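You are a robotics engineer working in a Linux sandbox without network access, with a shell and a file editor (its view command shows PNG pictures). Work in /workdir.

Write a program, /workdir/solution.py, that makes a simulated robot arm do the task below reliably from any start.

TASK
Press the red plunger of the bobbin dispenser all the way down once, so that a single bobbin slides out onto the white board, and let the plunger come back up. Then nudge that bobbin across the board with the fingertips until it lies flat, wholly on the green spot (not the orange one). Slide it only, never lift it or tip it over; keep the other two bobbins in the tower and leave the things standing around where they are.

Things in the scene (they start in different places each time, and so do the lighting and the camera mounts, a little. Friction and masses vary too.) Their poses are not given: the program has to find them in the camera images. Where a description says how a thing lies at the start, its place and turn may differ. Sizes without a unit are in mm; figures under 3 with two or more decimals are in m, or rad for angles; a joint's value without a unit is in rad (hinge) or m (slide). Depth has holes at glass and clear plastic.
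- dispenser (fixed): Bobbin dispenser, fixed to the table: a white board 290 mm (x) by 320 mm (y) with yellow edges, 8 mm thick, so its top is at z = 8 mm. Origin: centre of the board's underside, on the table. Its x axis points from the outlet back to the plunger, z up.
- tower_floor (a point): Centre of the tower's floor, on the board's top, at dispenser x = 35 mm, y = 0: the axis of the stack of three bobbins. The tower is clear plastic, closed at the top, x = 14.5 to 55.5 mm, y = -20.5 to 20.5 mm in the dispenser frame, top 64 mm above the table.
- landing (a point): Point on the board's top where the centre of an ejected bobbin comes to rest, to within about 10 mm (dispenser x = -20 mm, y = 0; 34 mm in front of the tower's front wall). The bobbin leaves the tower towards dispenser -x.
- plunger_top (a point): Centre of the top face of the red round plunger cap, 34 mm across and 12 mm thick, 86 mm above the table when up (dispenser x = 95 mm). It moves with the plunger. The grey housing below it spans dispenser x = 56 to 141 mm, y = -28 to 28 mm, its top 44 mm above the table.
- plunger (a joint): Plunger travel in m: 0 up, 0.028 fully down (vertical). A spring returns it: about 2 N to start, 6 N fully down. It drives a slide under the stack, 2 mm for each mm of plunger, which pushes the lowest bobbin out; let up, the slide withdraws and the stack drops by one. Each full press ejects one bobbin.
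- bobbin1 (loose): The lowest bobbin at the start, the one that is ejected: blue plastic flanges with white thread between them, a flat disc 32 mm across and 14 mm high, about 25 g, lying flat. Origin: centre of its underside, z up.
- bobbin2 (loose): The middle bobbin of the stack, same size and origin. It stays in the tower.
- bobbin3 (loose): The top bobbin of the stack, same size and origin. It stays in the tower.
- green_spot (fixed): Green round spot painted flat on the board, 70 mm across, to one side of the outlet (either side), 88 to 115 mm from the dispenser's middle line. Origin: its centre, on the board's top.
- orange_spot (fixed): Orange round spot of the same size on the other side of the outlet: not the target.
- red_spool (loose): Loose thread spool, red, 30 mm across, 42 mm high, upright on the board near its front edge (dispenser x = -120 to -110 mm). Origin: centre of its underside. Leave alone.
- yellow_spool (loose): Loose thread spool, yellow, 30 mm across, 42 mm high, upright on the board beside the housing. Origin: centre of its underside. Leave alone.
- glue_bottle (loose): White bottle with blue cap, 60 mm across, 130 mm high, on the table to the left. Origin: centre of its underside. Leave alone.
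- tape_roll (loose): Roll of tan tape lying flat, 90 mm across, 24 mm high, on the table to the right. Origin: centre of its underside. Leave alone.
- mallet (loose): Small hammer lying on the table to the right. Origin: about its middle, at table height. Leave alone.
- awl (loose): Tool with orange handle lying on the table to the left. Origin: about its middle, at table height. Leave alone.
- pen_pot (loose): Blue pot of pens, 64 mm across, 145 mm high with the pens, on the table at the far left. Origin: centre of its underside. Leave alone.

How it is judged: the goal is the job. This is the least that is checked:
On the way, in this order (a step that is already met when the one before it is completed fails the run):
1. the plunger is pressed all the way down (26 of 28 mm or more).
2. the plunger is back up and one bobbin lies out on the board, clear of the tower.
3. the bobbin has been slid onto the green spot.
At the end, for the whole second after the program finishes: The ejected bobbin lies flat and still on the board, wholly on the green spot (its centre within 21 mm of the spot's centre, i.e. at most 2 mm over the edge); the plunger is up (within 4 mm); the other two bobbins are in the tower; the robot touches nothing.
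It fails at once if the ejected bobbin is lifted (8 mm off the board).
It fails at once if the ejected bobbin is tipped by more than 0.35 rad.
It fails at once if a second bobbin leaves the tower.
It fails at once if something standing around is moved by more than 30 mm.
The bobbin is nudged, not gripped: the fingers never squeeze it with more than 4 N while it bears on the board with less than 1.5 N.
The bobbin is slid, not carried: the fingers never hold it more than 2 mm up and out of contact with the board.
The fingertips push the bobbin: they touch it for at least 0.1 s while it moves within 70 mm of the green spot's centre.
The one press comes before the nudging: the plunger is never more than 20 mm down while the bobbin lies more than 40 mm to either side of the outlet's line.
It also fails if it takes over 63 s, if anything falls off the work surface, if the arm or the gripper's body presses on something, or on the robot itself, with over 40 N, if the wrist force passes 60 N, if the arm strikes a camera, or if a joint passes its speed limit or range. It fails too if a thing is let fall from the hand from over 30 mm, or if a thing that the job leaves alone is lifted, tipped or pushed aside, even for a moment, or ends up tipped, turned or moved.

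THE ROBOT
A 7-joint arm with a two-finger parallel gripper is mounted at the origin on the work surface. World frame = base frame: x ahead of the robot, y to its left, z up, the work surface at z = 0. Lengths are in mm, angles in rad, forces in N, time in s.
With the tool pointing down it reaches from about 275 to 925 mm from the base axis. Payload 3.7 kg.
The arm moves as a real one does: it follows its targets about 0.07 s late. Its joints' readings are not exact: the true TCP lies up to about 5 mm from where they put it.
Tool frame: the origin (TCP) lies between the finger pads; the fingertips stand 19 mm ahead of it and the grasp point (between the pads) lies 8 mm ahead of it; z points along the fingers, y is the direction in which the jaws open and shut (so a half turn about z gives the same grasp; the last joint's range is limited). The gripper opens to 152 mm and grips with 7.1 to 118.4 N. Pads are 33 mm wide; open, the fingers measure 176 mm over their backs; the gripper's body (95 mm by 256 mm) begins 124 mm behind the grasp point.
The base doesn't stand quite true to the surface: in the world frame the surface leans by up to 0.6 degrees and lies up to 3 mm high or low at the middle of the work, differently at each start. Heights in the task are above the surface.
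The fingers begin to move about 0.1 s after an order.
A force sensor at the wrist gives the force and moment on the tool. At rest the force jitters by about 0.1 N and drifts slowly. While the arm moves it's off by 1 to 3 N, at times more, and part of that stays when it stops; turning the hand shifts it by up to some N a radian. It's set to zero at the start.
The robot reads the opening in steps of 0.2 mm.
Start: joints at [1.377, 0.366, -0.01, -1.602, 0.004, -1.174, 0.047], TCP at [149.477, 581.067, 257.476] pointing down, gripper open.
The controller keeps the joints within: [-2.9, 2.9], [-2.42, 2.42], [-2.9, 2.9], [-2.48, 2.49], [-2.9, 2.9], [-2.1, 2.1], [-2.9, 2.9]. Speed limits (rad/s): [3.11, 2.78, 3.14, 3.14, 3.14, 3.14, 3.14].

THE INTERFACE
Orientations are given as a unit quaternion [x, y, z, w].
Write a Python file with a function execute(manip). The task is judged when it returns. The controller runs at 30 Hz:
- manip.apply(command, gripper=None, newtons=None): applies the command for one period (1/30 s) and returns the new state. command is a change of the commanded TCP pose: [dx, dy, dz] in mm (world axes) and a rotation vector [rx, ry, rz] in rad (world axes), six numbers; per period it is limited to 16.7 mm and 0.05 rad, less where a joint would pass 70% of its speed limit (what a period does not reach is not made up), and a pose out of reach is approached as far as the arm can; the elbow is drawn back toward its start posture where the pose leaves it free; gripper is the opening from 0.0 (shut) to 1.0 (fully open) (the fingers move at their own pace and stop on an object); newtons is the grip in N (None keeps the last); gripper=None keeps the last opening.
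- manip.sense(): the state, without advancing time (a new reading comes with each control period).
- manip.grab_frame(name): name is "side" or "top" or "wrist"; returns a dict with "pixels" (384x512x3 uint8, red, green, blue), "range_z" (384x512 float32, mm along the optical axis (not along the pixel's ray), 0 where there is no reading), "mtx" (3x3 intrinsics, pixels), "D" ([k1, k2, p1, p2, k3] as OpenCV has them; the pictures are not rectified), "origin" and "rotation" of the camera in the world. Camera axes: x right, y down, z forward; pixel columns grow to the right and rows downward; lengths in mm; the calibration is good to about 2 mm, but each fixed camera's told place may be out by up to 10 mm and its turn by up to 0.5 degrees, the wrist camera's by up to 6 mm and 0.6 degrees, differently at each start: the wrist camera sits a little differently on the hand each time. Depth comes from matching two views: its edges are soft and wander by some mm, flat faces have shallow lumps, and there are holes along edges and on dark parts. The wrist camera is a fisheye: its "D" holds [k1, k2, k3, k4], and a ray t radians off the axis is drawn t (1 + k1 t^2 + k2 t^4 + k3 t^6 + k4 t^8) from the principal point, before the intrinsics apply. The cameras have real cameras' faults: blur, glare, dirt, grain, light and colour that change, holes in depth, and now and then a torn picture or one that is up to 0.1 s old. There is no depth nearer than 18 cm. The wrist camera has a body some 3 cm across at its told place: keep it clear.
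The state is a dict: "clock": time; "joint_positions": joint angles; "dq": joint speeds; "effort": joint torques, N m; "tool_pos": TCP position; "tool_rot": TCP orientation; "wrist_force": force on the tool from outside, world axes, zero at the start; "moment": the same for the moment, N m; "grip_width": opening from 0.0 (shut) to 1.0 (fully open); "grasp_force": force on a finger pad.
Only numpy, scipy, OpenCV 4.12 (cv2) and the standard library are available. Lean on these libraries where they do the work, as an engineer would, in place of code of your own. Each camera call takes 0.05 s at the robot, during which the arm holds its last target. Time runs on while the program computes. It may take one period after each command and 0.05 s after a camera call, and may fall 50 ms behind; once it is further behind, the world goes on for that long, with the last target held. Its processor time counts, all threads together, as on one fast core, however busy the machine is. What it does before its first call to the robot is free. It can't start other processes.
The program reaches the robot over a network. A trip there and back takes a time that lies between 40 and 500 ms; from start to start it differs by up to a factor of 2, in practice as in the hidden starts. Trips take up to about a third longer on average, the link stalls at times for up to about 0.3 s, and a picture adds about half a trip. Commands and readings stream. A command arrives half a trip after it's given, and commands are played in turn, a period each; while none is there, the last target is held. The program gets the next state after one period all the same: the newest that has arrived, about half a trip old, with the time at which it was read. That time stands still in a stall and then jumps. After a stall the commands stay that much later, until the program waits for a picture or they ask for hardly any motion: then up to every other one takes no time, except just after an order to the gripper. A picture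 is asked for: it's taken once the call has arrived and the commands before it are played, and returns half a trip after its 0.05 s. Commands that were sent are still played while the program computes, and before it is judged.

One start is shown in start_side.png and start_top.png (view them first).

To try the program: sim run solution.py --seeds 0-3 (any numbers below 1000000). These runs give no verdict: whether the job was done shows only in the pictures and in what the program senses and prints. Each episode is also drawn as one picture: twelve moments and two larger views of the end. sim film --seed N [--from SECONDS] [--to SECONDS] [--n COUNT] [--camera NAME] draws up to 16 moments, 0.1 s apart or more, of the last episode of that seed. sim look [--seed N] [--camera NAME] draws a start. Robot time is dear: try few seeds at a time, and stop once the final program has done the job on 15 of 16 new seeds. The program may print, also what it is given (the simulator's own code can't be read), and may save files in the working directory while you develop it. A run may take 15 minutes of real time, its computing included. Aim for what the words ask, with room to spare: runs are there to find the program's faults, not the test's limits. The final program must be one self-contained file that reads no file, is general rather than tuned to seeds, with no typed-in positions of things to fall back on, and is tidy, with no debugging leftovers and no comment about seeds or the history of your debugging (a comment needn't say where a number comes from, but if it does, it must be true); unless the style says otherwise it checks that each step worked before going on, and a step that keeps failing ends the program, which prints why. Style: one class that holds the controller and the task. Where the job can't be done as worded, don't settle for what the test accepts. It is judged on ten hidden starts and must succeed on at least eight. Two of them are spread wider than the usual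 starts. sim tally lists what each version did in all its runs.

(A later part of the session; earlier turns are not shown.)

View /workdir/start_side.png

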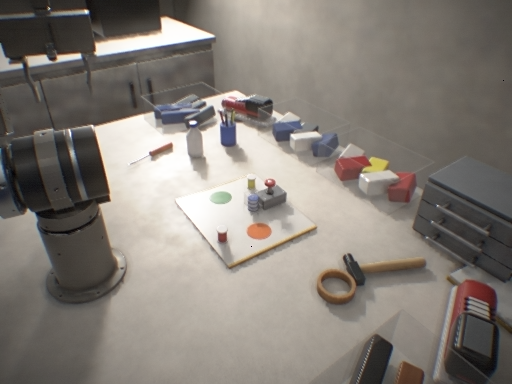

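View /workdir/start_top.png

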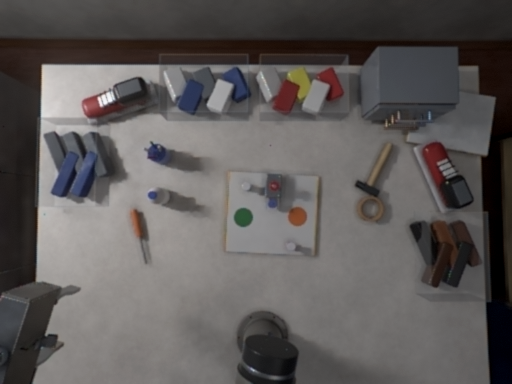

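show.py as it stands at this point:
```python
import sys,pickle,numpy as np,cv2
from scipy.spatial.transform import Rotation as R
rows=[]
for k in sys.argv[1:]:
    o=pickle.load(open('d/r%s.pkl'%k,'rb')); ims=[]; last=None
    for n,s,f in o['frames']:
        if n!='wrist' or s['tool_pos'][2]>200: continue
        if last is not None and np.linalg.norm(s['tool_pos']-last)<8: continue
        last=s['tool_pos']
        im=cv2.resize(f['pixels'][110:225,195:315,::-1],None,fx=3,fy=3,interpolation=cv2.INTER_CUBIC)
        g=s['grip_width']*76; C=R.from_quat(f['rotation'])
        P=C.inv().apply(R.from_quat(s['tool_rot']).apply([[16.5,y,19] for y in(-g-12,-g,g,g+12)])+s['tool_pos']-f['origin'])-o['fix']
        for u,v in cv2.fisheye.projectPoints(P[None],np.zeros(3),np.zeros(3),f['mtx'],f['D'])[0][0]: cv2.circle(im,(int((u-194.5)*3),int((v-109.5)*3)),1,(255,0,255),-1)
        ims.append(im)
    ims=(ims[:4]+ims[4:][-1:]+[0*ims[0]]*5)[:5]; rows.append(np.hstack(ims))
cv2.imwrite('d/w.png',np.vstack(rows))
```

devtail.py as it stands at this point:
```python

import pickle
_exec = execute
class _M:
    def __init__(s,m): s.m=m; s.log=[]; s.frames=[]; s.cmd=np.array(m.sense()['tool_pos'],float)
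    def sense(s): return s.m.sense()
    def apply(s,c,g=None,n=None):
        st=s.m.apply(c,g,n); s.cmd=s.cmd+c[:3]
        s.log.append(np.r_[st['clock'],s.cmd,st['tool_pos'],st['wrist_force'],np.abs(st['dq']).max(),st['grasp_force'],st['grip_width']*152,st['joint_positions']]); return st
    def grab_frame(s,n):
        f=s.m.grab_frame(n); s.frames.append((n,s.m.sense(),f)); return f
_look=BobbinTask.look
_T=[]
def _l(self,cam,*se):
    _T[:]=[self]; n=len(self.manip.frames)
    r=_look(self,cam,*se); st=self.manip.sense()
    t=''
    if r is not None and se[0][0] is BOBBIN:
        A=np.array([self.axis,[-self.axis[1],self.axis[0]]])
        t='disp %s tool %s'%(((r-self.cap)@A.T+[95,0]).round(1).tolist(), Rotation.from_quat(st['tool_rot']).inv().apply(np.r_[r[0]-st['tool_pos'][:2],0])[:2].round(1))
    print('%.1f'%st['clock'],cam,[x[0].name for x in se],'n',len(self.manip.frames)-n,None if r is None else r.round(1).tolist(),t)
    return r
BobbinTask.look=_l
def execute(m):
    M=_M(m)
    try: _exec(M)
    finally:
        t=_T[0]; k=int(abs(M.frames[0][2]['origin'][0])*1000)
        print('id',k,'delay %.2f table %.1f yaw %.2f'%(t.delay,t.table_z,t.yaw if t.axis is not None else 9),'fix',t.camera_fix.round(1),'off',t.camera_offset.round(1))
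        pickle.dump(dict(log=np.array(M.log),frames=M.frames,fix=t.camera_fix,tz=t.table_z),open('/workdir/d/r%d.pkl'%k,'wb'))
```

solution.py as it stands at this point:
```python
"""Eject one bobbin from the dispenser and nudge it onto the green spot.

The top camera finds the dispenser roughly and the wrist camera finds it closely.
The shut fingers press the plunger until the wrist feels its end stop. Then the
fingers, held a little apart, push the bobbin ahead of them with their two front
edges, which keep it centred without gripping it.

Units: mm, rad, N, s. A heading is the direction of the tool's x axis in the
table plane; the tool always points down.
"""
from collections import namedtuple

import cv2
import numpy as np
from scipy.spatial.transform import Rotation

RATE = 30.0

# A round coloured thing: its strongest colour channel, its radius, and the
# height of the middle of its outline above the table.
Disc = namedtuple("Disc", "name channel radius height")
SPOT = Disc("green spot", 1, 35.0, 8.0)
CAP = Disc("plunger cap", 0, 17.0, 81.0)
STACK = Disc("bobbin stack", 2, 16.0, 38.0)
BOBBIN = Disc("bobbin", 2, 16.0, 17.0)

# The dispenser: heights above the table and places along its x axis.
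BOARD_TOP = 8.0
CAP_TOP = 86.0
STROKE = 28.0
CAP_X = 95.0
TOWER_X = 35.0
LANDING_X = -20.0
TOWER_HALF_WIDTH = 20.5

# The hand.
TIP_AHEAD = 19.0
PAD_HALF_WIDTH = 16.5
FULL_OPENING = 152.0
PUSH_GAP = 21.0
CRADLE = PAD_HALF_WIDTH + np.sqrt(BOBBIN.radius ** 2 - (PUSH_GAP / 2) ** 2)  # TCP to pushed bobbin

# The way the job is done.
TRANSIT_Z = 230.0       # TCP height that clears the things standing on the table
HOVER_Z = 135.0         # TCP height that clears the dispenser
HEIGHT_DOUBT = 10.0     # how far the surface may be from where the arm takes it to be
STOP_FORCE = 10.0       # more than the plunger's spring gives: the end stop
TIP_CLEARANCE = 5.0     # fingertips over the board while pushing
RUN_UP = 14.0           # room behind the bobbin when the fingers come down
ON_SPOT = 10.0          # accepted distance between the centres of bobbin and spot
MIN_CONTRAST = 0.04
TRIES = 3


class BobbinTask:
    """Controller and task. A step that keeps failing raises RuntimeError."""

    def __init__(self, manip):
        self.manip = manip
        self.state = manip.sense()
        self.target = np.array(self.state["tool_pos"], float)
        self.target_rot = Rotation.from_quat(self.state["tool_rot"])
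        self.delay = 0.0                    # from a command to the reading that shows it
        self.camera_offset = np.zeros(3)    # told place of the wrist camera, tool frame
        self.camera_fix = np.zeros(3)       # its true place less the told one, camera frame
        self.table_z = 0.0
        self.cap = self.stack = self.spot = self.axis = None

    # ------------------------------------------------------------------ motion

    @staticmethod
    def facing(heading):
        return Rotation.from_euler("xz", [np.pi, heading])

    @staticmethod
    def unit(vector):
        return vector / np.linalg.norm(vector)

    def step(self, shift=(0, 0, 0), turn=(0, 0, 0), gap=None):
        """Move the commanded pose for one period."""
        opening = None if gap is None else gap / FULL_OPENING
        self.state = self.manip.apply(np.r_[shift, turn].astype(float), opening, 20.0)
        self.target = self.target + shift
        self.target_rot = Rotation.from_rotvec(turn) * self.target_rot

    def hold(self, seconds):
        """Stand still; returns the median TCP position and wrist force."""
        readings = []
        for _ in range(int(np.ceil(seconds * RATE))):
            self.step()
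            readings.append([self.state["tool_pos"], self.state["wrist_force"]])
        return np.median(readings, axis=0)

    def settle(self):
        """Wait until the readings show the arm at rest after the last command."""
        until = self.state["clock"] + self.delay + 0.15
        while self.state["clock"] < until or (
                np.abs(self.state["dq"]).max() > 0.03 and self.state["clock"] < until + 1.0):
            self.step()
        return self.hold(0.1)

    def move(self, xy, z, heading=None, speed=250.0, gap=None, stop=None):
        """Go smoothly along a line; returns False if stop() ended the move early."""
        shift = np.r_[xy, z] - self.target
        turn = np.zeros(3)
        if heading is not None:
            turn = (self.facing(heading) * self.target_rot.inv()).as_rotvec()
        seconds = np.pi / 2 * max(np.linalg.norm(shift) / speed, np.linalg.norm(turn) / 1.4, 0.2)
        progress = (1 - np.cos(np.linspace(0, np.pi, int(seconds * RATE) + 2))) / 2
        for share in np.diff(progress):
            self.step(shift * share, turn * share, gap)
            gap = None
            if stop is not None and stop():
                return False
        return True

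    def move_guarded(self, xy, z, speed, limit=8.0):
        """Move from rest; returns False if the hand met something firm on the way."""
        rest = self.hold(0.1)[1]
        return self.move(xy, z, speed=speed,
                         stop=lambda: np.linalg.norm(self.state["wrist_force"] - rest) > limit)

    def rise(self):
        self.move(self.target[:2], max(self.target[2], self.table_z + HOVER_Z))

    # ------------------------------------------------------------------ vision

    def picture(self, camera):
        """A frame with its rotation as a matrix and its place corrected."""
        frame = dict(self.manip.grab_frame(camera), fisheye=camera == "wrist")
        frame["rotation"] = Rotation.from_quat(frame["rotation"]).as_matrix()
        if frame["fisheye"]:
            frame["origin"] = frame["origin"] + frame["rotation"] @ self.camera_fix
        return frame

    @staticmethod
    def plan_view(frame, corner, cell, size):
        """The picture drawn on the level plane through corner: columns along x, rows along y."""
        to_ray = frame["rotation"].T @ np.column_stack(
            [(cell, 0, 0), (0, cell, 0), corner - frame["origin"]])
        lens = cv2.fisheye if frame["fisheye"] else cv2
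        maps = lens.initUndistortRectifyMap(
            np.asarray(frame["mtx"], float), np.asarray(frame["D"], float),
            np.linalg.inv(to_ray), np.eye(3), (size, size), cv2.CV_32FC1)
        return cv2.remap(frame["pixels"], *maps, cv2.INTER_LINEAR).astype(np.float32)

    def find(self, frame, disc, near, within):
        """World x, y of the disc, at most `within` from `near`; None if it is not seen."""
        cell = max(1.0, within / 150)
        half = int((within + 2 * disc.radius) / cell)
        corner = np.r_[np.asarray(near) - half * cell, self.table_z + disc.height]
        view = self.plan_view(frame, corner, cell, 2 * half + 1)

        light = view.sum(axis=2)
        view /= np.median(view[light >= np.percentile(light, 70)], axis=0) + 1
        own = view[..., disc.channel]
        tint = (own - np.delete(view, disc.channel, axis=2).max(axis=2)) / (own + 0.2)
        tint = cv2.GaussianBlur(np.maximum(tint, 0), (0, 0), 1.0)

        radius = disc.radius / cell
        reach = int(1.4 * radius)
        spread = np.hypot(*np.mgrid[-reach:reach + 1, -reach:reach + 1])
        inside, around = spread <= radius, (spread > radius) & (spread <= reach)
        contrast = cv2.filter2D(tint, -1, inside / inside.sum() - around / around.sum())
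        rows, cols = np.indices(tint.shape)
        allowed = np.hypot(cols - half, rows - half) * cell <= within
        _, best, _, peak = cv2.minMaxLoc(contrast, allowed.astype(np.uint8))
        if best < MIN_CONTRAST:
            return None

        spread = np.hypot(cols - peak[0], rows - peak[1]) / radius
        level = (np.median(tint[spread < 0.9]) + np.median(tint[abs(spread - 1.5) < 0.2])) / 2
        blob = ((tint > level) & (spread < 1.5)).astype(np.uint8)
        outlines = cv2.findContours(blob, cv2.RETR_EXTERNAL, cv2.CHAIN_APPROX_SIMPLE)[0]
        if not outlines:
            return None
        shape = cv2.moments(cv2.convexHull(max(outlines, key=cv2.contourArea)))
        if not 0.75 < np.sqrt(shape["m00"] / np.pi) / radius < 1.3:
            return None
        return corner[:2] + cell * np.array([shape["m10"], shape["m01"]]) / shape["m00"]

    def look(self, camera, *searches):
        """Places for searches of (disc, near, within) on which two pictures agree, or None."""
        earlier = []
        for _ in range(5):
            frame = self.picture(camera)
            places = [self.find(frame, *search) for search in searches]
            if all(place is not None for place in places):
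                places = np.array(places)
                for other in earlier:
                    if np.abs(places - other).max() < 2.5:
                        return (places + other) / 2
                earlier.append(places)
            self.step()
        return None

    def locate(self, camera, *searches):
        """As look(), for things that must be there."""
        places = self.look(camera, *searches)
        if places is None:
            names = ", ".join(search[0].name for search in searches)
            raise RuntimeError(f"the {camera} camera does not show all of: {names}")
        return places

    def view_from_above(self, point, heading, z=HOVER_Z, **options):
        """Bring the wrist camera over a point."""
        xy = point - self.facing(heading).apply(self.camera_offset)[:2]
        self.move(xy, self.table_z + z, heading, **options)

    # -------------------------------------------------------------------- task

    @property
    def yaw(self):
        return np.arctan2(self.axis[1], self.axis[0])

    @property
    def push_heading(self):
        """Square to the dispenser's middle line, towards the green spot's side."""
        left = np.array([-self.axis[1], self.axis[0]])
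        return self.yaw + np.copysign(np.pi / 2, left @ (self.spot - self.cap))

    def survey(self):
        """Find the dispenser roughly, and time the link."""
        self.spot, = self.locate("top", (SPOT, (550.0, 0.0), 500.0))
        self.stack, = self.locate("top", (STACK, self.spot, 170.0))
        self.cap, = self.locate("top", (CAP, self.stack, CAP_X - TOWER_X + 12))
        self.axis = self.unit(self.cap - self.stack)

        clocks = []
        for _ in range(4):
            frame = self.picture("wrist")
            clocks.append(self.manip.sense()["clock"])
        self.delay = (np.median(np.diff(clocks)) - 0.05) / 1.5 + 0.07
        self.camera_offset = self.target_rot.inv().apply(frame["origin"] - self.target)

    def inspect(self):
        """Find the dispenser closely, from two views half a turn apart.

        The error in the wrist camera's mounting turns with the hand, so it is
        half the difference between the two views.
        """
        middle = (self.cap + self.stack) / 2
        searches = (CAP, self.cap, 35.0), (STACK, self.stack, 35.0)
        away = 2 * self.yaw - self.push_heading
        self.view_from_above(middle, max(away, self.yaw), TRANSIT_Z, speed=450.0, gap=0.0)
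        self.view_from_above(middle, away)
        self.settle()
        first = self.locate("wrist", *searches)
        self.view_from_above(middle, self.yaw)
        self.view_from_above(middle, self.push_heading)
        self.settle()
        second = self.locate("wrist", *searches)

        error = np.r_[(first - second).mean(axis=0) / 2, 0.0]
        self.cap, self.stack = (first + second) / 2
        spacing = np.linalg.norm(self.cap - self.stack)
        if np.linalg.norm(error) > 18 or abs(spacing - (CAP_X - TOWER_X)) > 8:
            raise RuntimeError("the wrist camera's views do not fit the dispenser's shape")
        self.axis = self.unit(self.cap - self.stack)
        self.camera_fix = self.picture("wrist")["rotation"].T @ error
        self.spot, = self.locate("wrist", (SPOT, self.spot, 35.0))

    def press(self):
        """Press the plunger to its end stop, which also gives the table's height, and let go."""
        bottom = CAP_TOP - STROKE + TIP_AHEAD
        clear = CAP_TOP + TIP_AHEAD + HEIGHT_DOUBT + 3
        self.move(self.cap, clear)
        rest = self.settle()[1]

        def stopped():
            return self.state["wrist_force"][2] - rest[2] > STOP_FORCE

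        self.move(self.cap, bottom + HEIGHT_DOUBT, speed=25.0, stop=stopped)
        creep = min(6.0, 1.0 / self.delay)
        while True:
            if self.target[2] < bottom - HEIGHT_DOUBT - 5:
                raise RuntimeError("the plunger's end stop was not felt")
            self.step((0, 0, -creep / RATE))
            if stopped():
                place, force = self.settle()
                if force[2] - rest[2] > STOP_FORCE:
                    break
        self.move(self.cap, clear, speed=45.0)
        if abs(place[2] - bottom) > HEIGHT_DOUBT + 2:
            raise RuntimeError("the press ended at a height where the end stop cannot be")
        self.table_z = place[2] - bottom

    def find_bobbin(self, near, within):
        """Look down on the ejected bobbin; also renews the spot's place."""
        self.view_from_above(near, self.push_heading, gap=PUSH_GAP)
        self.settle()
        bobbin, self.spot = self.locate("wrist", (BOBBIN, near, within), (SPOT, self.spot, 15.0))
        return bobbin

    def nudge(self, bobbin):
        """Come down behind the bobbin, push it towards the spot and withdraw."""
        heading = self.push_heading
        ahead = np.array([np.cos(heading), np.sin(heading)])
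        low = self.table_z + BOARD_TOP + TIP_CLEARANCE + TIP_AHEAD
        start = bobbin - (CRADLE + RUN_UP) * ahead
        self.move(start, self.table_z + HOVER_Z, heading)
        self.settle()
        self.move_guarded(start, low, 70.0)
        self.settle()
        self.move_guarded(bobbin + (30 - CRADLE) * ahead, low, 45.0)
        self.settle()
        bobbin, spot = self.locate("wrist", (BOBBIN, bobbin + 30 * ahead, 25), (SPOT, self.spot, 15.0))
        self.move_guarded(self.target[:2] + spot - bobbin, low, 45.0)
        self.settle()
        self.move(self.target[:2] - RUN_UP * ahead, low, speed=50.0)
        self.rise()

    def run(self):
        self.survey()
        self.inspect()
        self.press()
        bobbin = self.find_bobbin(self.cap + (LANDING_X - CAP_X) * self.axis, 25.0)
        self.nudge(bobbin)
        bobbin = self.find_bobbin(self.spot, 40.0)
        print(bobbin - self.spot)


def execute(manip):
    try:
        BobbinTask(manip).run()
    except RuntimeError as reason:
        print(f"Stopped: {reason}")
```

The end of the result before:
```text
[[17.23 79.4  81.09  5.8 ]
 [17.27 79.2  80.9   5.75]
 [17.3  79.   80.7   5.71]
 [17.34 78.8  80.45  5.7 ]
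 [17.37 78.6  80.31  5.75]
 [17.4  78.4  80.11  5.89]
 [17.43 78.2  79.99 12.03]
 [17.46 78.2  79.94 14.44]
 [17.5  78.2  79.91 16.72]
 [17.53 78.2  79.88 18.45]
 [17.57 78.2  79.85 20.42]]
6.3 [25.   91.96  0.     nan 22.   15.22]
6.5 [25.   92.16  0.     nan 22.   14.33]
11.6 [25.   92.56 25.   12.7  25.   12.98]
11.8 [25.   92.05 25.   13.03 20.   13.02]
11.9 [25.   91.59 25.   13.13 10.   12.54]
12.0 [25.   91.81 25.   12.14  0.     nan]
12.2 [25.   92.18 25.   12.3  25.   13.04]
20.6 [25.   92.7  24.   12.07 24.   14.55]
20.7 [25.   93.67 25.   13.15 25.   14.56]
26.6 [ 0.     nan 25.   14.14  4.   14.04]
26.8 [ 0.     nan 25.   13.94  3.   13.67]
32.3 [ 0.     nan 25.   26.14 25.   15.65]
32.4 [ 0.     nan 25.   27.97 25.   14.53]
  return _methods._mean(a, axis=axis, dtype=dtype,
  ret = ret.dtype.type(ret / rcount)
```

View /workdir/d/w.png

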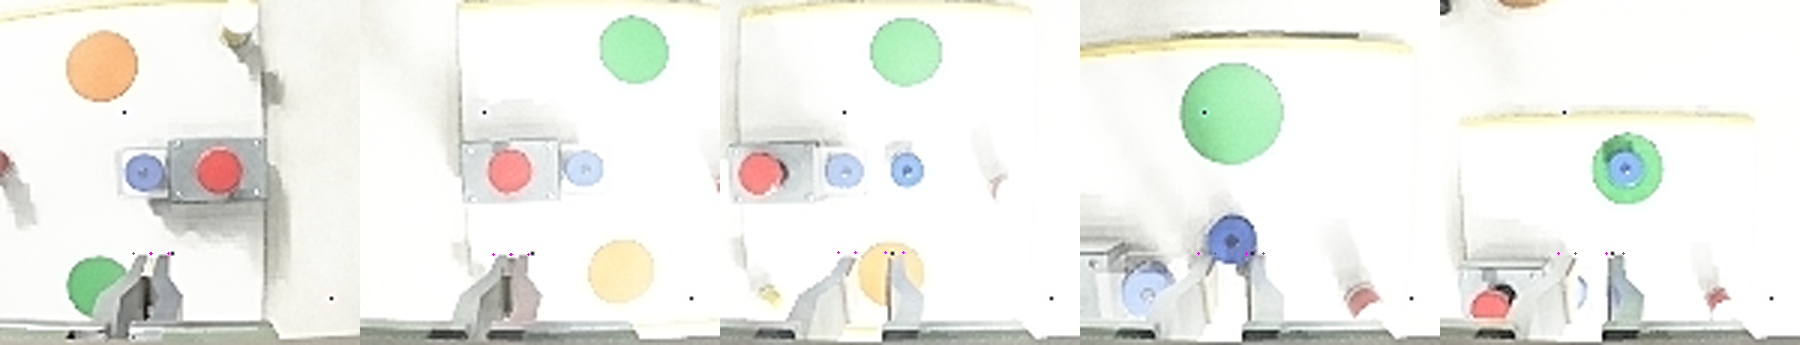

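```bash
cd /workdir; cat > solution.py <<'E'
"""Eject one bobbin from the dispenser and nudge it onto the green spot.

The top camera finds the dispenser roughly and the wrist camera finds it closely.
The shut fingers press the plunger until the wrist feels its end stop. Then the
fingers, held a little apart, push the bobbin ahead of them with their two front
edges, which keep it centred without gripping it.

Units: mm, rad, N, s. A heading is the direction of the tool's x axis in the
table plane; the tool always points down.
"""
from collections import namedtuple
from itertools import product

import cv2
import numpy as np
from scipy.spatial.transform import Rotation

RATE = 30.0

# A round coloured thing: its strongest colour channel, its radius, and the
# height above the table at which its outline appears.
Disc = namedtuple("Disc", "name channel radius height")
SPOT = Disc("green spot", 1, 35.0, 8.0)
CAP = Disc("plunger cap", 0, 17.0, 81.0)
STACK = Disc("bobbin stack", 2, 16.0, 44.0)
BOBBIN = Disc("ejected bobbin", 2, 16.0, 18.0)

# The dispenser: heights above the table and places in its own frame.
BOARD_TOP = 8.0
CAP_TOP = 86.0
STROKE = 28.0
CAP_X = 95.0
TOWER_X = 35.0
TOWER_HALF_WIDTH = 20.5
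LANDING_X = -20.0
FREE_X = (-90.0, 55.0)  # the strip of the board between the two spools

# The hand.
TIP_AHEAD = 19.0
PAD_HALF_WIDTH = 16.5
FINGER_THICKNESS = 12.0
FULL_OPENING = 152.0
GRIP_FORCE = 20.0
PUSH_GAP = 21.0
CRADLE = PAD_HALF_WIDTH + np.sqrt(BOBBIN.radius ** 2 - (PUSH_GAP / 2) ** 2)  # TCP to pushed bobbin

# The way the job is done.
TRANSIT_Z = 230.0       # TCP height that clears the things standing on the table
HOVER_Z = 135.0         # TCP height that clears the dispenser
HEIGHT_DOUBT = 12.0     # how far the surface may be from where the arm takes it to be
STOP_FORCE = 10.0       # more than the plunger's spring gives: the end stop
BUMP_FORCE = 7.0        # far more than sliding the bobbin takes
TIP_CLEARANCE = 5.5     # fingertips over the board while pushing
RUN_UP = 14.0           # room behind the bobbin when the fingers come down
PAST_TOWER = 60.0       # the bobbin goes straight out this far before it is steered
MAX_SLANT = 0.5         # sideways per forward travel that keeps it between the fingers
ON_SPOT = 13.0          # accepted distance between the centres of bobbin and spot
MIN_CONTRAST = 0.03
TRIES = 3


class BobbinTask:
    """Controller and task. A step that keeps failing raises RuntimeError."""

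    def __init__(self, manip):
        self.manip = manip
        self.state = manip.sense()
        self.target = np.array(self.state["tool_pos"], float)
        self.target_rot = Rotation.from_quat(self.state["tool_rot"])
        self.delay = 0.0                    # from a command to the reading that shows it
        self.camera_offset = np.zeros(3)    # told place of the wrist camera, tool frame
        self.camera_fix = np.zeros(3)       # its true place less the told one, camera frame
        self.table_z = 0.0
        self.cap = self.spot = None         # world x, y
        self.cap_z = None                   # height of the raised cap in the wrist camera's depth
        self.yaw = 0.0                      # heading of the dispenser's x axis

    # ---------------------------------------------------------------- geometry

    @staticmethod
    def facing(heading):
        return Rotation.from_euler("xz", [np.pi, heading])

    @staticmethod
    def axes(heading):
        """Rows: the directions ahead and to the left."""
        cos, sin = np.cos(heading), np.sin(heading)
        return np.array([[cos, sin], [-sin, cos]])

    @staticmethod
    def bearing(vector):
        return np.arctan2(vector[1], vector[0])

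    def on_board(self, xy):
        """World x, y in the dispenser's frame."""
        return (xy - self.cap) @ self.axes(self.yaw).T + (CAP_X, 0.0)

    @property
    def outward(self):
        """The heading square to the dispenser's middle line, to the green spot's side."""
        return self.yaw + np.copysign(np.pi / 2, self.on_board(self.spot)[1])

    # ------------------------------------------------------------------ motion

    def step(self, shift=(0.0, 0.0, 0.0), turn=(0.0, 0.0, 0.0), gap=None):
        """Move the commanded pose for one period."""
        order = () if gap is None else (gap / FULL_OPENING, GRIP_FORCE)
        self.state = self.manip.apply(np.r_[shift, turn], *order)
        self.target = self.target + shift
        self.target_rot = Rotation.from_rotvec(turn) * self.target_rot

    def settle(self):
        """Wait until the readings show the arm staying at its target; returns the wrist force."""
        begun = self.state["clock"]
        forces = []
        while len(forces) < 6 or self.state["clock"] < begun + self.delay + 0.2:
            self.step()
            waited = self.state["clock"] - begun
            if waited > self.delay + 3.0:
                raise RuntimeError("the arm does not reach its target")
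            arrived = np.linalg.norm(self.state["tool_pos"] - self.target) < 1.2 + waited
            forces = forces + [self.state["wrist_force"]] if arrived else []
        return np.median(forces[-6:], axis=0)

    def move(self, xy, z, heading=None, speed=250.0, gap=None, rest=None):
        """Go smoothly along a line.

        Given the wrist force at rest, recoil and return False on meeting something firm.
        """
        shift = np.r_[xy, z] - self.target
        length = np.linalg.norm(shift)
        turn = np.zeros(3)
        if heading is not None:
            turn = (self.facing(heading) * self.target_rot.inv()).as_rotvec()
        seconds = np.pi / 2 * max(length / speed, np.linalg.norm(turn) / 1.3, 0.2)
        progress = (1 - np.cos(np.linspace(0, np.pi, int(seconds * RATE) + 2))) / 2
        for share in np.diff(progress):
            self.step(shift * share, turn * share, gap)
            gap = None
            if rest is not None and np.linalg.norm(self.state["wrist_force"] - rest) > BUMP_FORCE:
                self.recoil(-shift / length)
                return False
        return True

    def recoil(self, direction):
        """Back off at once: a blocked arm presses ever harder while its target is held."""
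        for _ in range(4):
            self.step(3.0 * np.asarray(direction))

    def rise(self):
        self.move(self.target[:2], max(self.target[2], self.table_z + HOVER_Z), speed=180.0)

    def view_from_above(self, point, heading, z=HOVER_Z, **options):
        """Bring the wrist camera over a point."""
        xy = point - self.facing(heading).apply(self.camera_offset)[:2]
        self.move(xy, self.table_z + z, heading, **options)

    # ------------------------------------------------------------------ vision

    def picture(self, camera):
        """A frame with its rotation as a matrix and its place corrected."""
        frame = dict(self.manip.grab_frame(camera), fisheye=camera == "wrist")
        self.state = self.manip.sense()
        frame["rotation"] = Rotation.from_quat(frame["rotation"]).as_matrix()
        if frame["fisheye"]:
            frame["origin"] = frame["origin"] + frame["rotation"] @ self.camera_fix
        return frame

    @staticmethod
    def plan_maps(frame, corner, cell, size):
        """Maps that redraw a frame on the level plane through corner: columns x, rows y."""
        to_ray = frame["rotation"].T @ np.column_stack(
            [(cell, 0, 0), (0, cell, 0), corner - frame["origin"]])
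        lens = cv2.fisheye if frame["fisheye"] else cv2
        return lens.initUndistortRectifyMap(
            np.asarray(frame["mtx"], float), np.asarray(frame["D"], float),
            np.linalg.inv(to_ray), np.eye(3), (size, size), cv2.CV_32FC1)

    @staticmethod
    def tint(view, channel):
        """How far one colour channel stands above the others, the bright parts being white."""
        light = view.sum(axis=2)
        view = view / (np.median(view[light >= np.percentile(light, 70)], axis=0) + 1)
        own = view[..., channel]
        excess = (own - np.delete(view, channel, axis=2).max(axis=2)) / (own + 0.2)
        return cv2.GaussianBlur(np.maximum(excess, 0).astype(np.float32), (0, 0), 1.0)

    @staticmethod
    def blob_centre(tint, spread, radius):
        """Centre of the blob around spread == 0 (spread in radii); None if its size is wrong."""
        level = (np.median(tint[spread < 0.9]) + np.median(tint[abs(spread - 1.5) < 0.2])) / 2
        blob = ((tint > level) & (spread < 1.5)).astype(np.uint8)
        outlines = cv2.findContours(blob, cv2.RETR_EXTERNAL, cv2.CHAIN_APPROX_SIMPLE)[0]
        if not outlines:
            return None
        shape = cv2.moments(cv2.convexHull(max(outlines, key=cv2.contourArea)))
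        if not 0.7 < np.sqrt(shape["m00"] / np.pi) / radius < 1.3:
            return None
        return np.array([shape["m10"], shape["m01"]]) / shape["m00"]

    def find(self, frame, disc, near, within, count=1):
        """World x, y of up to `count` likenesses of the disc around `near`, clearest first."""
        cell = max(1.0, within / 100)
        half = int((within + 2 * disc.radius) / cell)
        corner = np.r_[np.asarray(near) - half * cell, self.table_z + disc.height]
        maps = self.plan_maps(frame, corner, cell, 2 * half + 1)
        tint = self.tint(cv2.remap(frame["pixels"], *maps, cv2.INTER_LINEAR), disc.channel)

        radius = disc.radius / cell
        reach = int(1.4 * radius)
        spread = np.hypot(*np.mgrid[-reach:reach + 1, -reach:reach + 1])
        inside, around = spread <= radius, (spread > radius) & (spread <= reach)
        contrast = cv2.filter2D(tint, -1, inside / inside.sum() - around / around.sum())
        rows, cols = np.indices(tint.shape)
        contrast[np.hypot(cols - half, rows - half) * cell > within] = 0

        places = []
        for _ in range(count):
            _, best, _, peak = cv2.minMaxLoc(contrast)
            if best < MIN_CONTRAST:
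                break
            spread = np.hypot(cols - peak[0], rows - peak[1]) / radius
            contrast[spread < 2] = 0
            centre = self.blob_centre(tint, spread, radius)
            if centre is not None:
                places.append(corner[:2] + cell * centre)
        return places

    def look(self, disc, near, within, camera="wrist"):
        """The place of the disc on which two pictures agree, or None."""
        earlier = []
        for _ in range(5):
            for place in self.find(self.picture(camera), disc, near, within):
                for other in earlier:
                    if np.linalg.norm(place - other) < max(2.0, within / 100):
                        return (place + other) / 2
                earlier.append(place)
        return None

    def locate(self, disc, *searches):
        """The result of the first search, given as arguments of look(), that finds the disc."""
        for search in searches:
            place = self.look(disc, *search)
            if place is not None:
                return place
        raise RuntimeError(f"the {disc.name} is not to be seen")

    def cap_height(self):
        """Height of the cap's top by the wrist camera's depth; None where it has none."""
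        top = np.r_[self.cap, self.table_z + CAP_TOP]
        heights = []
        for _ in range(3):
            frame = self.picture("wrist")
            maps = self.plan_maps(frame, top - (6, 6, 0), 2.0, 7)
            depth = cv2.remap(frame["range_z"], *maps, cv2.INTER_NEAREST)
            ray = top - frame["origin"]
            ray /= ray @ frame["rotation"][:, 2]
            heights.extend(frame["origin"][2] + ray[2] * depth[depth > 0])
        return np.median(heights) if len(heights) > 30 else None

    def recognise_dispenser(self, camera):
        """Set cap and yaw from a red and a blue disc that lie as they must beside the spot."""
        for _ in range(TRIES):
            frame = self.picture(camera)
            for cap, stack in product(self.find(frame, CAP, self.spot, 200.0, count=4),
                                      self.find(frame, STACK, self.spot, 165.0, count=4)):
                yaw = self.bearing(cap - stack)
                along, across = self.axes(yaw) @ (self.spot - cap) + (CAP_X, 0.0)
                if (abs(np.linalg.norm(cap - stack) - (CAP_X - TOWER_X)) < 8
                        and abs(along - LANDING_X) < 50 and 70 < abs(across) < 135):
                    self.cap, self.yaw = cap, yaw
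                    return True
        return False

    # -------------------------------------------------------------------- task

    def survey(self):
        """Time the link, find the dispenser roughly and bring the hand high over it."""
        clocks = []
        for _ in range(4):
            frame = self.picture("wrist")
            clocks.append(self.state["clock"])
        trip = max((np.median(np.diff(clocks)) - 0.05) / 1.5, 0.04)
        self.delay = trip + 0.07
        self.camera_offset = self.target_rot.inv().apply(frame["origin"] - self.target)

        reach = (500.0, 0.0), 450.0
        self.spot = self.locate(SPOT, (*reach, "top"), (*reach, "side"))
        if not self.recognise_dispenser("top"):
            self.view_from_above(self.spot, 0.0, TRANSIT_Z, speed=450.0)
            self.settle()
            self.spot = self.locate(SPOT, (self.spot, 50.0))
            if not self.recognise_dispenser("wrist"):
                raise RuntimeError("no plunger and tower are to be seen beside the green spot")
        self.view_from_above(self.cap, self.yaw, TRANSIT_Z, speed=450.0, gap=0.0)

    def inspect(self):
        """Find the dispenser closely, from two views half a turn apart.

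        The error in the wrist camera's mounting turns with the hand, so it is
        half the difference between the two views.
        """
        outward = self.outward
        self.view_from_above(self.cap, 2 * self.yaw - outward)
        self.settle()
        first = self.locate(CAP, (self.cap, 40.0))
        self.view_from_above(self.cap, self.yaw)
        self.view_from_above(self.cap, outward)
        self.settle()
        second = self.locate(CAP, (first, 35.0))
        self.cap = (first + second) / 2
        self.camera_fix = self.picture("wrist")["rotation"].T @ np.r_[self.cap - second, 0.0]
        self.cap_z = self.cap_height()

        # Glare on the tower's lid can hide the stack; the rough yaw then stands.
        stack = self.look(STACK, self.cap + (TOWER_X - CAP_X) * self.axes(self.yaw)[0], 12.0)
        if stack is not None:
            self.yaw = self.bearing(self.cap - stack)

    def stroke(self):
        """Press down to a firm stop and let go; returns the TCP heights of touch and stop."""
        clear = CAP_TOP + TIP_AHEAD + HEIGHT_DOUBT + 3
        lowest = CAP_TOP + TIP_AHEAD - STROKE - HEIGHT_DOUBT
        self.move(self.cap, clear, speed=150.0)
        rest = self.settle()[2]
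        pad_rest = self.state["grasp_force"]
        creep = np.clip(0.3 / self.delay, 1.0, 2.0)
        touch_z, stop_z, touched, clock = clear, None, False, None
        while stop_z is None and self.target[2] > lowest:
            speed = np.clip(2.5 * (self.target[2] - (touch_z - STROKE + 1.5)), creep, 18.0)
            fresh, clock = self.state["clock"] != clock, self.state["clock"]
            self.step((0.0, 0.0, -speed / RATE if fresh else 0.0))
            force = self.state["wrist_force"][2] - rest
            touched = touched or force > 1.5 or self.state["grasp_force"] > pad_rest + 0.5
            if not touched:
                touch_z = self.state["tool_pos"][2]
            if force > STOP_FORCE:
                stop_z = self.state["tool_pos"][2]
        self.recoil((0.0, 0.0, 1.0))
        self.move(self.cap, clear + 5, speed=60.0)
        self.settle()
        return touch_z, stop_z

    def press(self):
        """Press the plunger all the way down once. Its end stop gives the table's height."""
        for _ in range(2):
            touch_z, stop_z = self.stroke()
            if stop_z is None:
                raise RuntimeError("the plunger's end stop was not felt")
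            travel = touch_z - stop_z
            if travel > STROKE - 2:
                self.table_z = stop_z - (CAP_TOP - STROKE + TIP_AHEAD)
                print(f"Plunger pressed {travel:.1f} mm, to its stop.")
                return
            if travel > STROKE / 2:     # another press might eject a second bobbin
                break
        raise RuntimeError(f"the plunger stops after {travel:.1f} of {STROKE:.0f} mm")

    def check_ejection(self):
        """See that the plunger is up and a bobbin is clear of the tower; returns its place."""
        landing = self.cap + (LANDING_X - CAP_X) * self.axes(self.yaw)[0]
        self.view_from_above(landing, self.outward, gap=PUSH_GAP)
        self.settle()
        for _ in range(TRIES):
            height = self.cap_height()
            if height is None or self.cap_z is None:
                print("No depth on the cap: the plunger's return is not confirmed.")
                break
            if height > self.cap_z - 7:
                break
        else:
            raise RuntimeError("the plunger has not come back up")
        bobbin = self.locate(BOBBIN, (landing, 28.0))
        if self.on_board(bobbin)[0] + BOBBIN.radius > TOWER_X - TOWER_HALF_WIDTH:
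            raise RuntimeError("the bobbin is not clear of the tower")
        self.spot = self.locate(SPOT, (self.spot, 40.0))
        return bobbin

    def plan_push(self, bobbin):
        """The heading of a push and the places the bobbin is to pass."""
        ahead, left = self.axes(self.outward)
        straight = PAST_TOWER - ahead @ (bobbin - self.cap)
        if straight < 5:
            return self.bearing(self.spot - bobbin), [self.spot]
        bend = bobbin + straight * ahead
        forward = ahead @ (self.spot - bend)
        sideways = np.clip(left @ (self.spot - bend), -MAX_SLANT * forward, MAX_SLANT * forward)
        return self.outward, [bend, bend + forward * ahead + sideways * left]

    def fingers_fit(self, xy, heading):
        """Whether fingers set down here keep off the tower, the housing and the spools."""
        grid = np.array(list(product(np.linspace(-1, 1, 7), repeat=2)))
        footprint = grid * (PAD_HALF_WIDTH, PUSH_GAP / 2 + FINGER_THICKNESS)
        x, y = self.on_board(xy + footprint @ self.axes(heading)).T
        at_tower = (x > TOWER_X - TOWER_HALF_WIDTH - 2) & (abs(y) < TOWER_HALF_WIDTH + 4)
        return not at_tower.any() and FREE_X[0] < x.min() and x.max() < FREE_X[1]

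    def nudge(self, bobbin):
        """Come down behind the bobbin, push it towards the spot and withdraw."""
        heading, route = self.plan_push(bobbin)
        ahead = self.axes(heading)[0]
        start = bobbin - (CRADLE + RUN_UP) * ahead
        if not self.fingers_fit(start, heading):
            raise RuntimeError("there is no room for the fingers behind the bobbin")

        # The fingers push as well backwards, so the hand turns a quarter turn at most.
        turn = (heading - self.outward + np.pi / 2) % np.pi - np.pi / 2
        self.move(start, self.table_z + HOVER_Z, self.outward + turn)
        low = self.table_z + BOARD_TOP + TIP_CLEARANCE + TIP_AHEAD
        free = self.move(start, low, speed=65.0, rest=self.settle())
        if free:
            rest = self.settle()
            free = all(self.move(place - CRADLE * ahead, low, speed=45.0, rest=rest)
                       for place in route)
        if free:
            self.settle()
            self.move(self.target[:2] - RUN_UP * ahead, low, speed=40.0)
            self.settle()
        else:
            print("The fingers met something firm and withdrew.")
        self.rise()

    def deliver(self, bobbin):
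        """Push and look until the bobbin lies well within the green spot."""
        for _ in range(TRIES):
            self.nudge(bobbin)
            self.view_from_above(self.spot, self.outward)
            self.settle()
            bobbin = self.locate(
                BOBBIN, (self.spot, 50.0), ((self.spot + bobbin) / 2, 35.0), (bobbin, 28.0))
            self.spot = self.locate(SPOT, (self.spot, 15.0))
            miss = np.linalg.norm(bobbin - self.spot)
            print(f"The bobbin lies {miss:.1f} mm from the green spot's centre.")
            if miss < ON_SPOT:
                return
        raise RuntimeError(f"the bobbin is not well on the green spot after {TRIES} pushes")

    def run(self):
        try:
            self.survey()
            self.inspect()
            self.press()
            self.deliver(self.check_ejection())
            print("Done.")
        except RuntimeError as reason:
            print(f"Stopped: {reason}.")
            self.rise()


def execute(manip):
    BobbinTask(manip).run()
E
python3 - <<'E'
s=open('devtail.py').read()
a=s.index('def _l(');b=s.index('BobbinTask.look=_l')
s=s[:a]+'''def _l(self,disc,*se):
    _T[:]=[self]; n=len(self.manip.frames)
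    r=_look(self,disc,*se); st=self.manip.sense(); n=len(self.manip.frames)-n
    if n!=2 or (self.cap is not None and disc is not CAP): print('  %.1f'%st['clock'],disc.name,'n',n,None if r is None or self.cap is None else self.on_board(r).round(1))
    return r
'''+s[b:]
s=s.replace("t.yaw if t.axis is not None else 9","t.yaw")
s=s.replace("def execute(m):",'''_ch=BobbinTask.cap_height; _H=[]
def _c(self):
    h=_ch(self); _H.append(h and round(float(h),1)); return h
BobbinTask.cap_height=_c
def execute(m):
    _H.clear()''').replace("'off',t.camera_offset.round(1)","'cap',_H,'q',np.abs(np.array(M.log)[:,13:]).max(0).round(1)")
open('devtail.py','w').write(s)
E
cat solution.py devtail.py > dev.py; sim run dev.py --seeds 1-4
```

```text
seed 1: ran (36.91 s)
  peaks (forces smoothed over 0.04 s; joint_speed as a share of its limit): {'wrist_N': 18.2, 'joint_speed': 0.41}
  printed:
      13.1 bobbin stack n 2 [32.2 -2.5]
    Plunger pressed 28.4 mm, to its stop.
      23.1 ejected bobbin n 2 [-20.7   3.3]
      23.5 green spot n 2 [-26.7 -92.2]
      35.2 ejected bobbin n 2 [-27.  -91.2]
      35.6 green spot n 2 [-28.4 -91.8]
    The bobbin lies 1.5 mm from the green spot's centre.
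    Done.
    id 189362 delay 0.15 table 0.2 yaw 0.34 fix [ 5.9 -4.  -0.8] cap [87.2, 88.2] q [1.4 0.6 0.5 2.1 0.3 1.2 2. ]
seed 2: ran (36.91 s)
  peaks (forces smoothed over 0.04 s; joint_speed as a share of its limit): {'wrist_N': 14.81, 'joint_speed': 0.42}
  printed:
      12.4 bobbin stack n 2 [36.3 -0.3]
    Plunger pressed 28.8 mm, to its stop.
      22.5 ejected bobbin n 2 [-19.3   0.9]
      22.8 green spot n 2 [-12.6 103.3]
      35.3 ejected bobbin n 2 [-11.3 101. ]
      35.6 green spot n 2 [-11.7 103.9]
    The bobbin lies 3.0 mm from the green spot's centre.
    Done.
    id 189390 delay 0.13 table 1.0 yaw 0.08 fix [-0.5 -5.1 -1.1] cap [88.0, 89.2] q [1.4 0.7 0.4 1.9 0.3 1.2 1.7]
seed 3: ran (37.32 s)
  peaks (forces smoothed over 0.04 s; joint_speed as a share of its limit): {'wrist_N': 16.67, 'joint_speed': 0.41}
  printed:
      12.4 bobbin stack n 2 [35.7 -2.2]
    Plunger pressed 28.4 mm, to its stop.
      22.8 ejected bobbin n 2 [-19.5   0.9]
      23.1 green spot n 2 [-24.4 107.6]
      35.7 ejected bobbin n 2 [-24.3 106. ]
      36.0 green spot n 2 [-22.4 107.8]
    The bobbin lies 2.6 mm from the green spot's centre.
    Done.
    id 189386 delay 0.13 table -0.2 yaw 0.08 fix [ 1.6 -1.4 -0.3] cap [89.4, 88.6] q [1.4 0.7 0.4 2.  0.3 1.2 2. ]
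seed 4: ran (34.48 s, 0.07 s of it while the program computed)
  peaks (forces smoothed over 0.04 s; joint_speed as a share of its limit): {'wrist_N': 21.23, 'joint_speed': 0.41}
  printed:
      12.2 bobbin stack n 2 [35.6 -1.2]
    Plunger pressed 28.1 mm, to its stop.
      20.8 ejected bobbin n 2 [-20.1   2.1]
      21.1 green spot n 2 [-13.2 -92.8]
      32.8 ejected bobbin n 2 [-13.4 -91.9]
      33.1 green spot n 2 [-14.9 -93.7]
    The bobbin lies 2.3 mm from the green spot's centre.
    Done.
    id 189365 delay 0.12 table 3.2 yaw -0.27 fix [1.5 0.  0. ] cap [85.1, 86.1] q [1.4 0.8 0.4 1.9 0.3 1.2 2. ]
seed 1 drawn, picture: /workdir/pics/film_19_1.png
seed 2 drawn, picture: /workdir/pics/film_19_2.png
seed 3 drawn, picture: /workdir/pics/film_19_3.png
seed 4 drawn, picture: /workdir/pics/film_19_4.png
4 run
```

```bash
cd /workdir; python3 show.py 189362 189390 189386 189365; cat > st.py <<'E'
import sys,pickle,numpy as np
for p in sys.argv[1:]:
    o=pickle.load(open(p,'rb'));L=o['log'];low=L[:,3]<L[:,3].min()+.01; i=np.where(low)[0][15:]
    h=L[i,6]-19-8-o['tz']; j=np.arange(i[0]-90,min(i[-1]+15,len(L)))
    print(p,'tip %.1f..%.1f'%(h.min(),h.max()),'pad %.2f'%L[j,11].max(),'dF %.1f'%np.linalg.norm(L[j,7:10]-np.median(L[j,7:10],0),axis=1).max())
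E
python3 st.py d/r189*.pkl; sim film --seed 1 --from 15 --to 34 --n 12 --camera wrist
```

View /workdir/d/w.png

```text
d/r189362.pkl tip 3.4..6.4 pad 0.10 dF 2.3
d/r189365.pkl tip 2.8..8.2 pad 0.07 dF 3.1
d/r189386.pkl tip 2.9..7.6 pad 0.07 dF 2.4
d/r189390.pkl tip 4.9..9.0 pad 0.09 dF 2.8
picture: /workdir/pics/part_0_1.png
```

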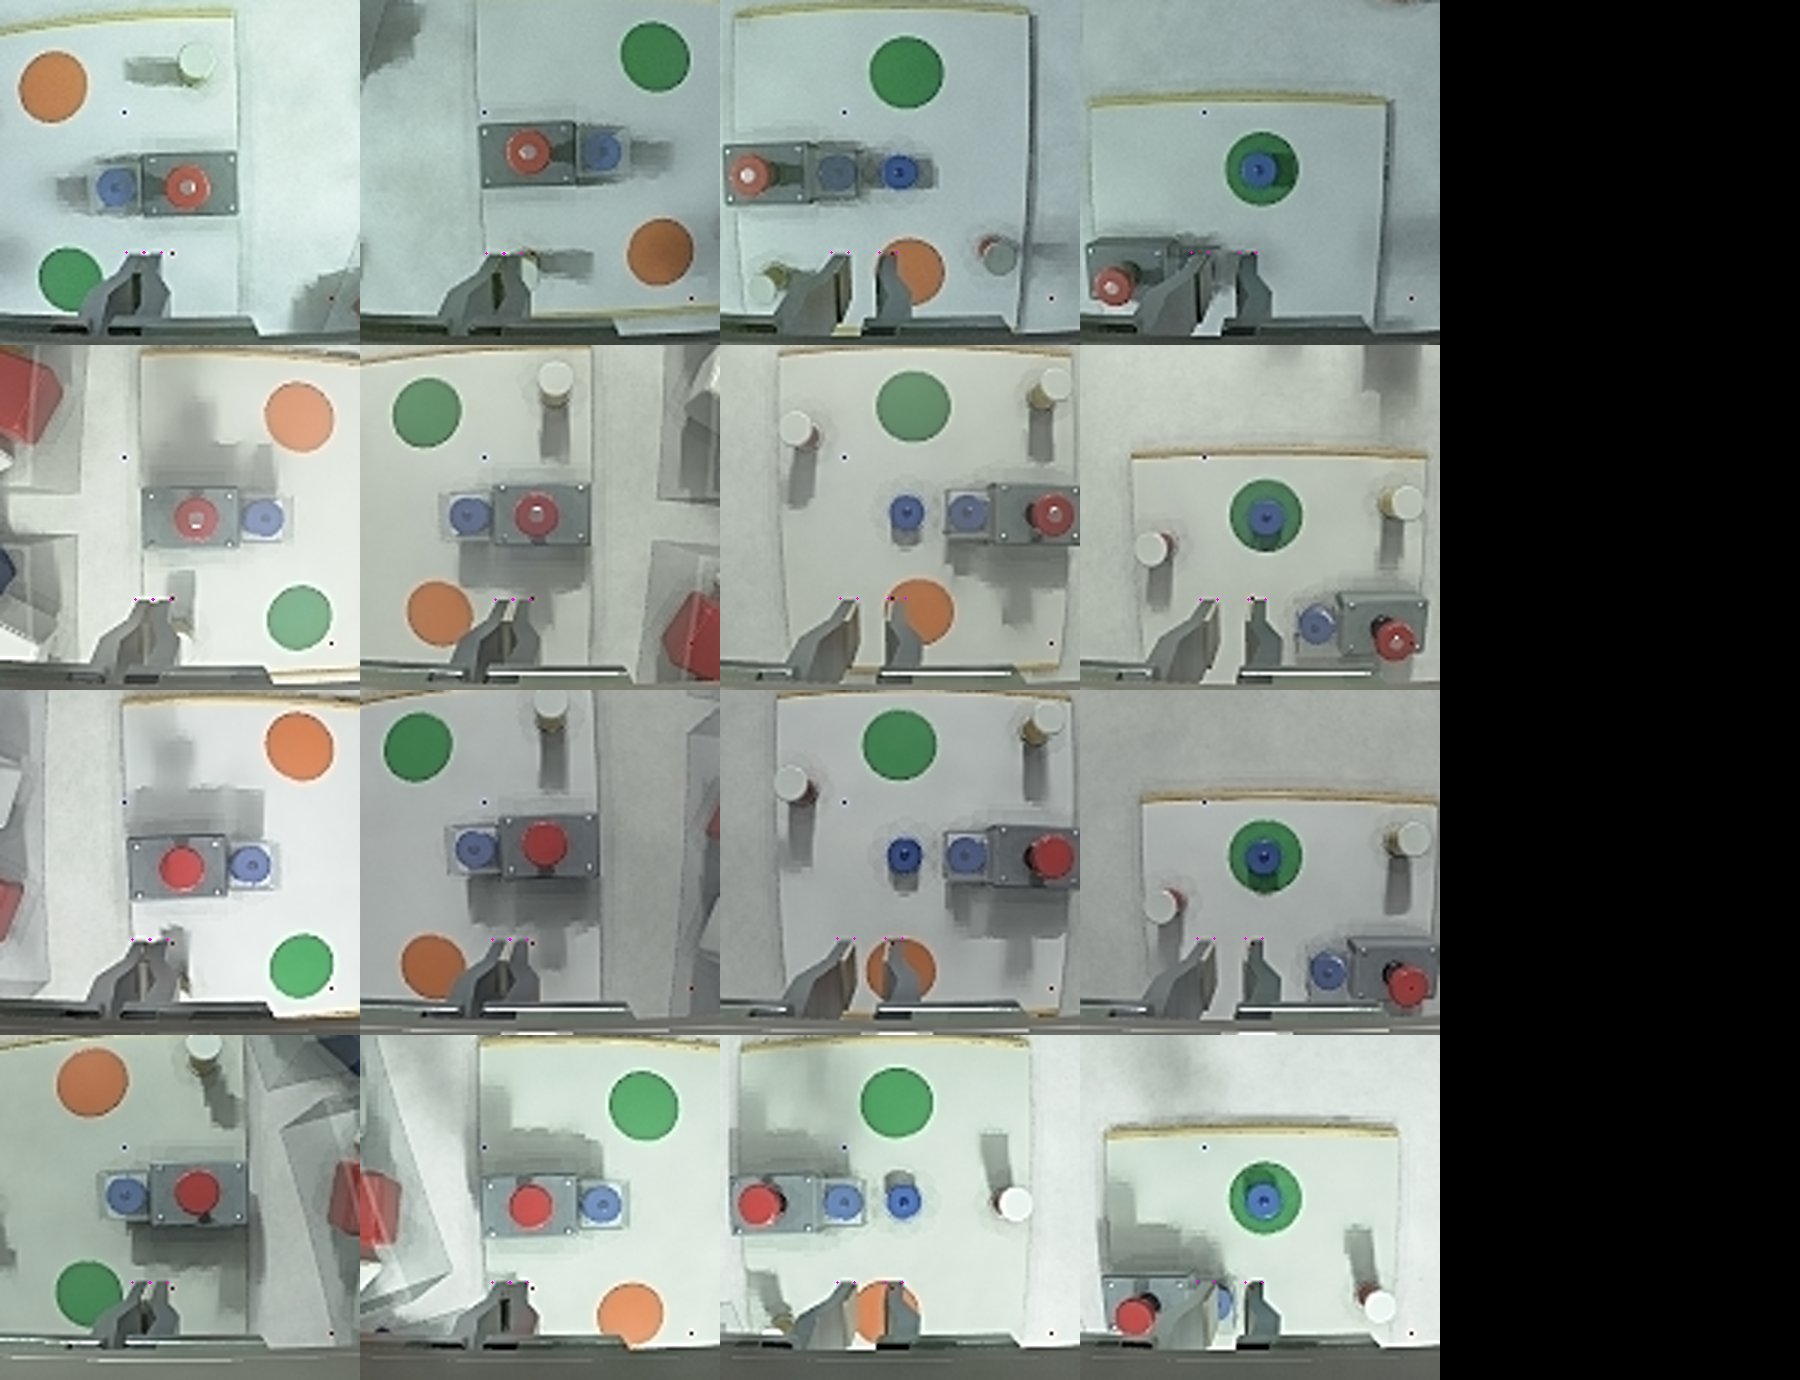

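```bash
cd /workdir; python3 - <<'E'
s=open('solution.py').read()
s=s.replace("MIN_CONTRAST = 0.03\n","LAST_PUSH_AT = 49.0     # a push begun later would not end in time\nMIN_CONTRAST = 0.03\n")
s=s.replace("""        for _ in range(TRIES):
            self.nudge(bobbin)""","""        for _ in range(TRIES):
            if self.state["clock"] > LAST_PUSH_AT:
                raise RuntimeError("there is no time left for a push")
            self.nudge(bobbin)""")
open('solution.py','w').write(s)
d=open('devtail.py').read().replace("M.frames[0][2]","M.frames[4][2]");open('devtail.py','w').write(d)
open('fa.py','w').write(s+d+'''
_r=BobbinTask.recognise_dispenser
BobbinTask.recognise_dispenser=lambda s,c: c!='top' and _r(s,c)
_l2=BobbinTask.look
BobbinTask.look=lambda s,d,*a: None if a[-1:]==('top',) else _l2(s,d,*a)
_p=BobbinTask.plan_push
def _pp(s,b):
    h,r=_p(s,b)
    if not hasattr(s,'x'): s.x=1; r[-1]=r[-1]+24*s.axes(h)[0]
    return h,r
BobbinTask.plan_push=_pp
''')
open('fb.py','w').write(s+d+'''
_n=BobbinTask.nudge
def _nn(s,b):
    if not hasattr(s,'x'): s.x=1; b=b-14*s.axes(s.yaw)[0]
    _n(s,b)
BobbinTask.nudge=_nn
''')
import pickle,numpy as np,cv2
from scipy.spatial.transform import Rotation as R
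f=pickle.load(open('d/p453135.pkl','rb'))['top'];v,u=np.indices((384,512))
n=cv2.undistortPoints(np.c_[u.ravel(),v.ravel()].astype(float)[:,None],f['mtx'],f['D'])[:,0];z=f['range_z'].ravel()
P=(R.from_quat(f['rotation']).apply(np.c_[n,np.ones(len(n))]*z[:,None])+f['origin'])[z>0]
T=P[(P[:,0]>300)&(P[:,0]<1000)&(P[:,2]>150)&(abs(P[:,1])<500)];print('tall',np.percentile(T,[1,50,99],axis=0).round())
E
sim run fa.py --seeds 5; sim run fb.py --seeds 6
```

```text
tall [[ 790. -498.  152.]
 [ 883. -431.  179.]
 [ 983. -370.  187.]]
seed 5: ran (3.26 s)
  peaks (forces smoothed over 0.04 s; joint_speed as a share of its limit): {'wrist_N': 0.03, 'joint_speed': 0.0}
  printed:
      1.6 green spot n 5 None
    Stopped: the green spot is not to be seen.
    id 109183 delay 0.14 table 0.0 yaw 0.00 fix [0. 0. 0.] cap [] q [1.4 0.4 0.  1.6 0.  1.2 0. ]
seed 5 drawn, picture: /workdir/pics/film_20_5.png
1 run
seed 6: ran (37.2 s, 0.07 s of it while the program computed)
  peaks (forces smoothed over 0.04 s; joint_speed as a share of its limit): {'wrist_N': 18.18, 'joint_speed': 0.42}
  printed:
      13.1 bobbin stack n 2 [31.7 -3.1]
    Plunger pressed 28.6 mm, to its stop.
      23.7 ejected bobbin n 2 [-21.4   4.4]
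      24.0 green spot n 2 [-18.1 100. ]
      35.5 ejected bobbin n 2 [-18.5  98.2]
      35.8 green spot n 2 [-15.  102.3]
    The bobbin lies 5.4 mm from the green spot's centre.
    Done.
    id 476689 delay 0.14 table 2.7 yaw 0.03 fix [-1.2 -1.1 -0.2] cap [95.3, 95.0] q [1.4 0.7 0.4 2.1 0.3 1.2 1.8]
seed 6 drawn, picture: /workdir/pics/film_21_6.png
1 run
```

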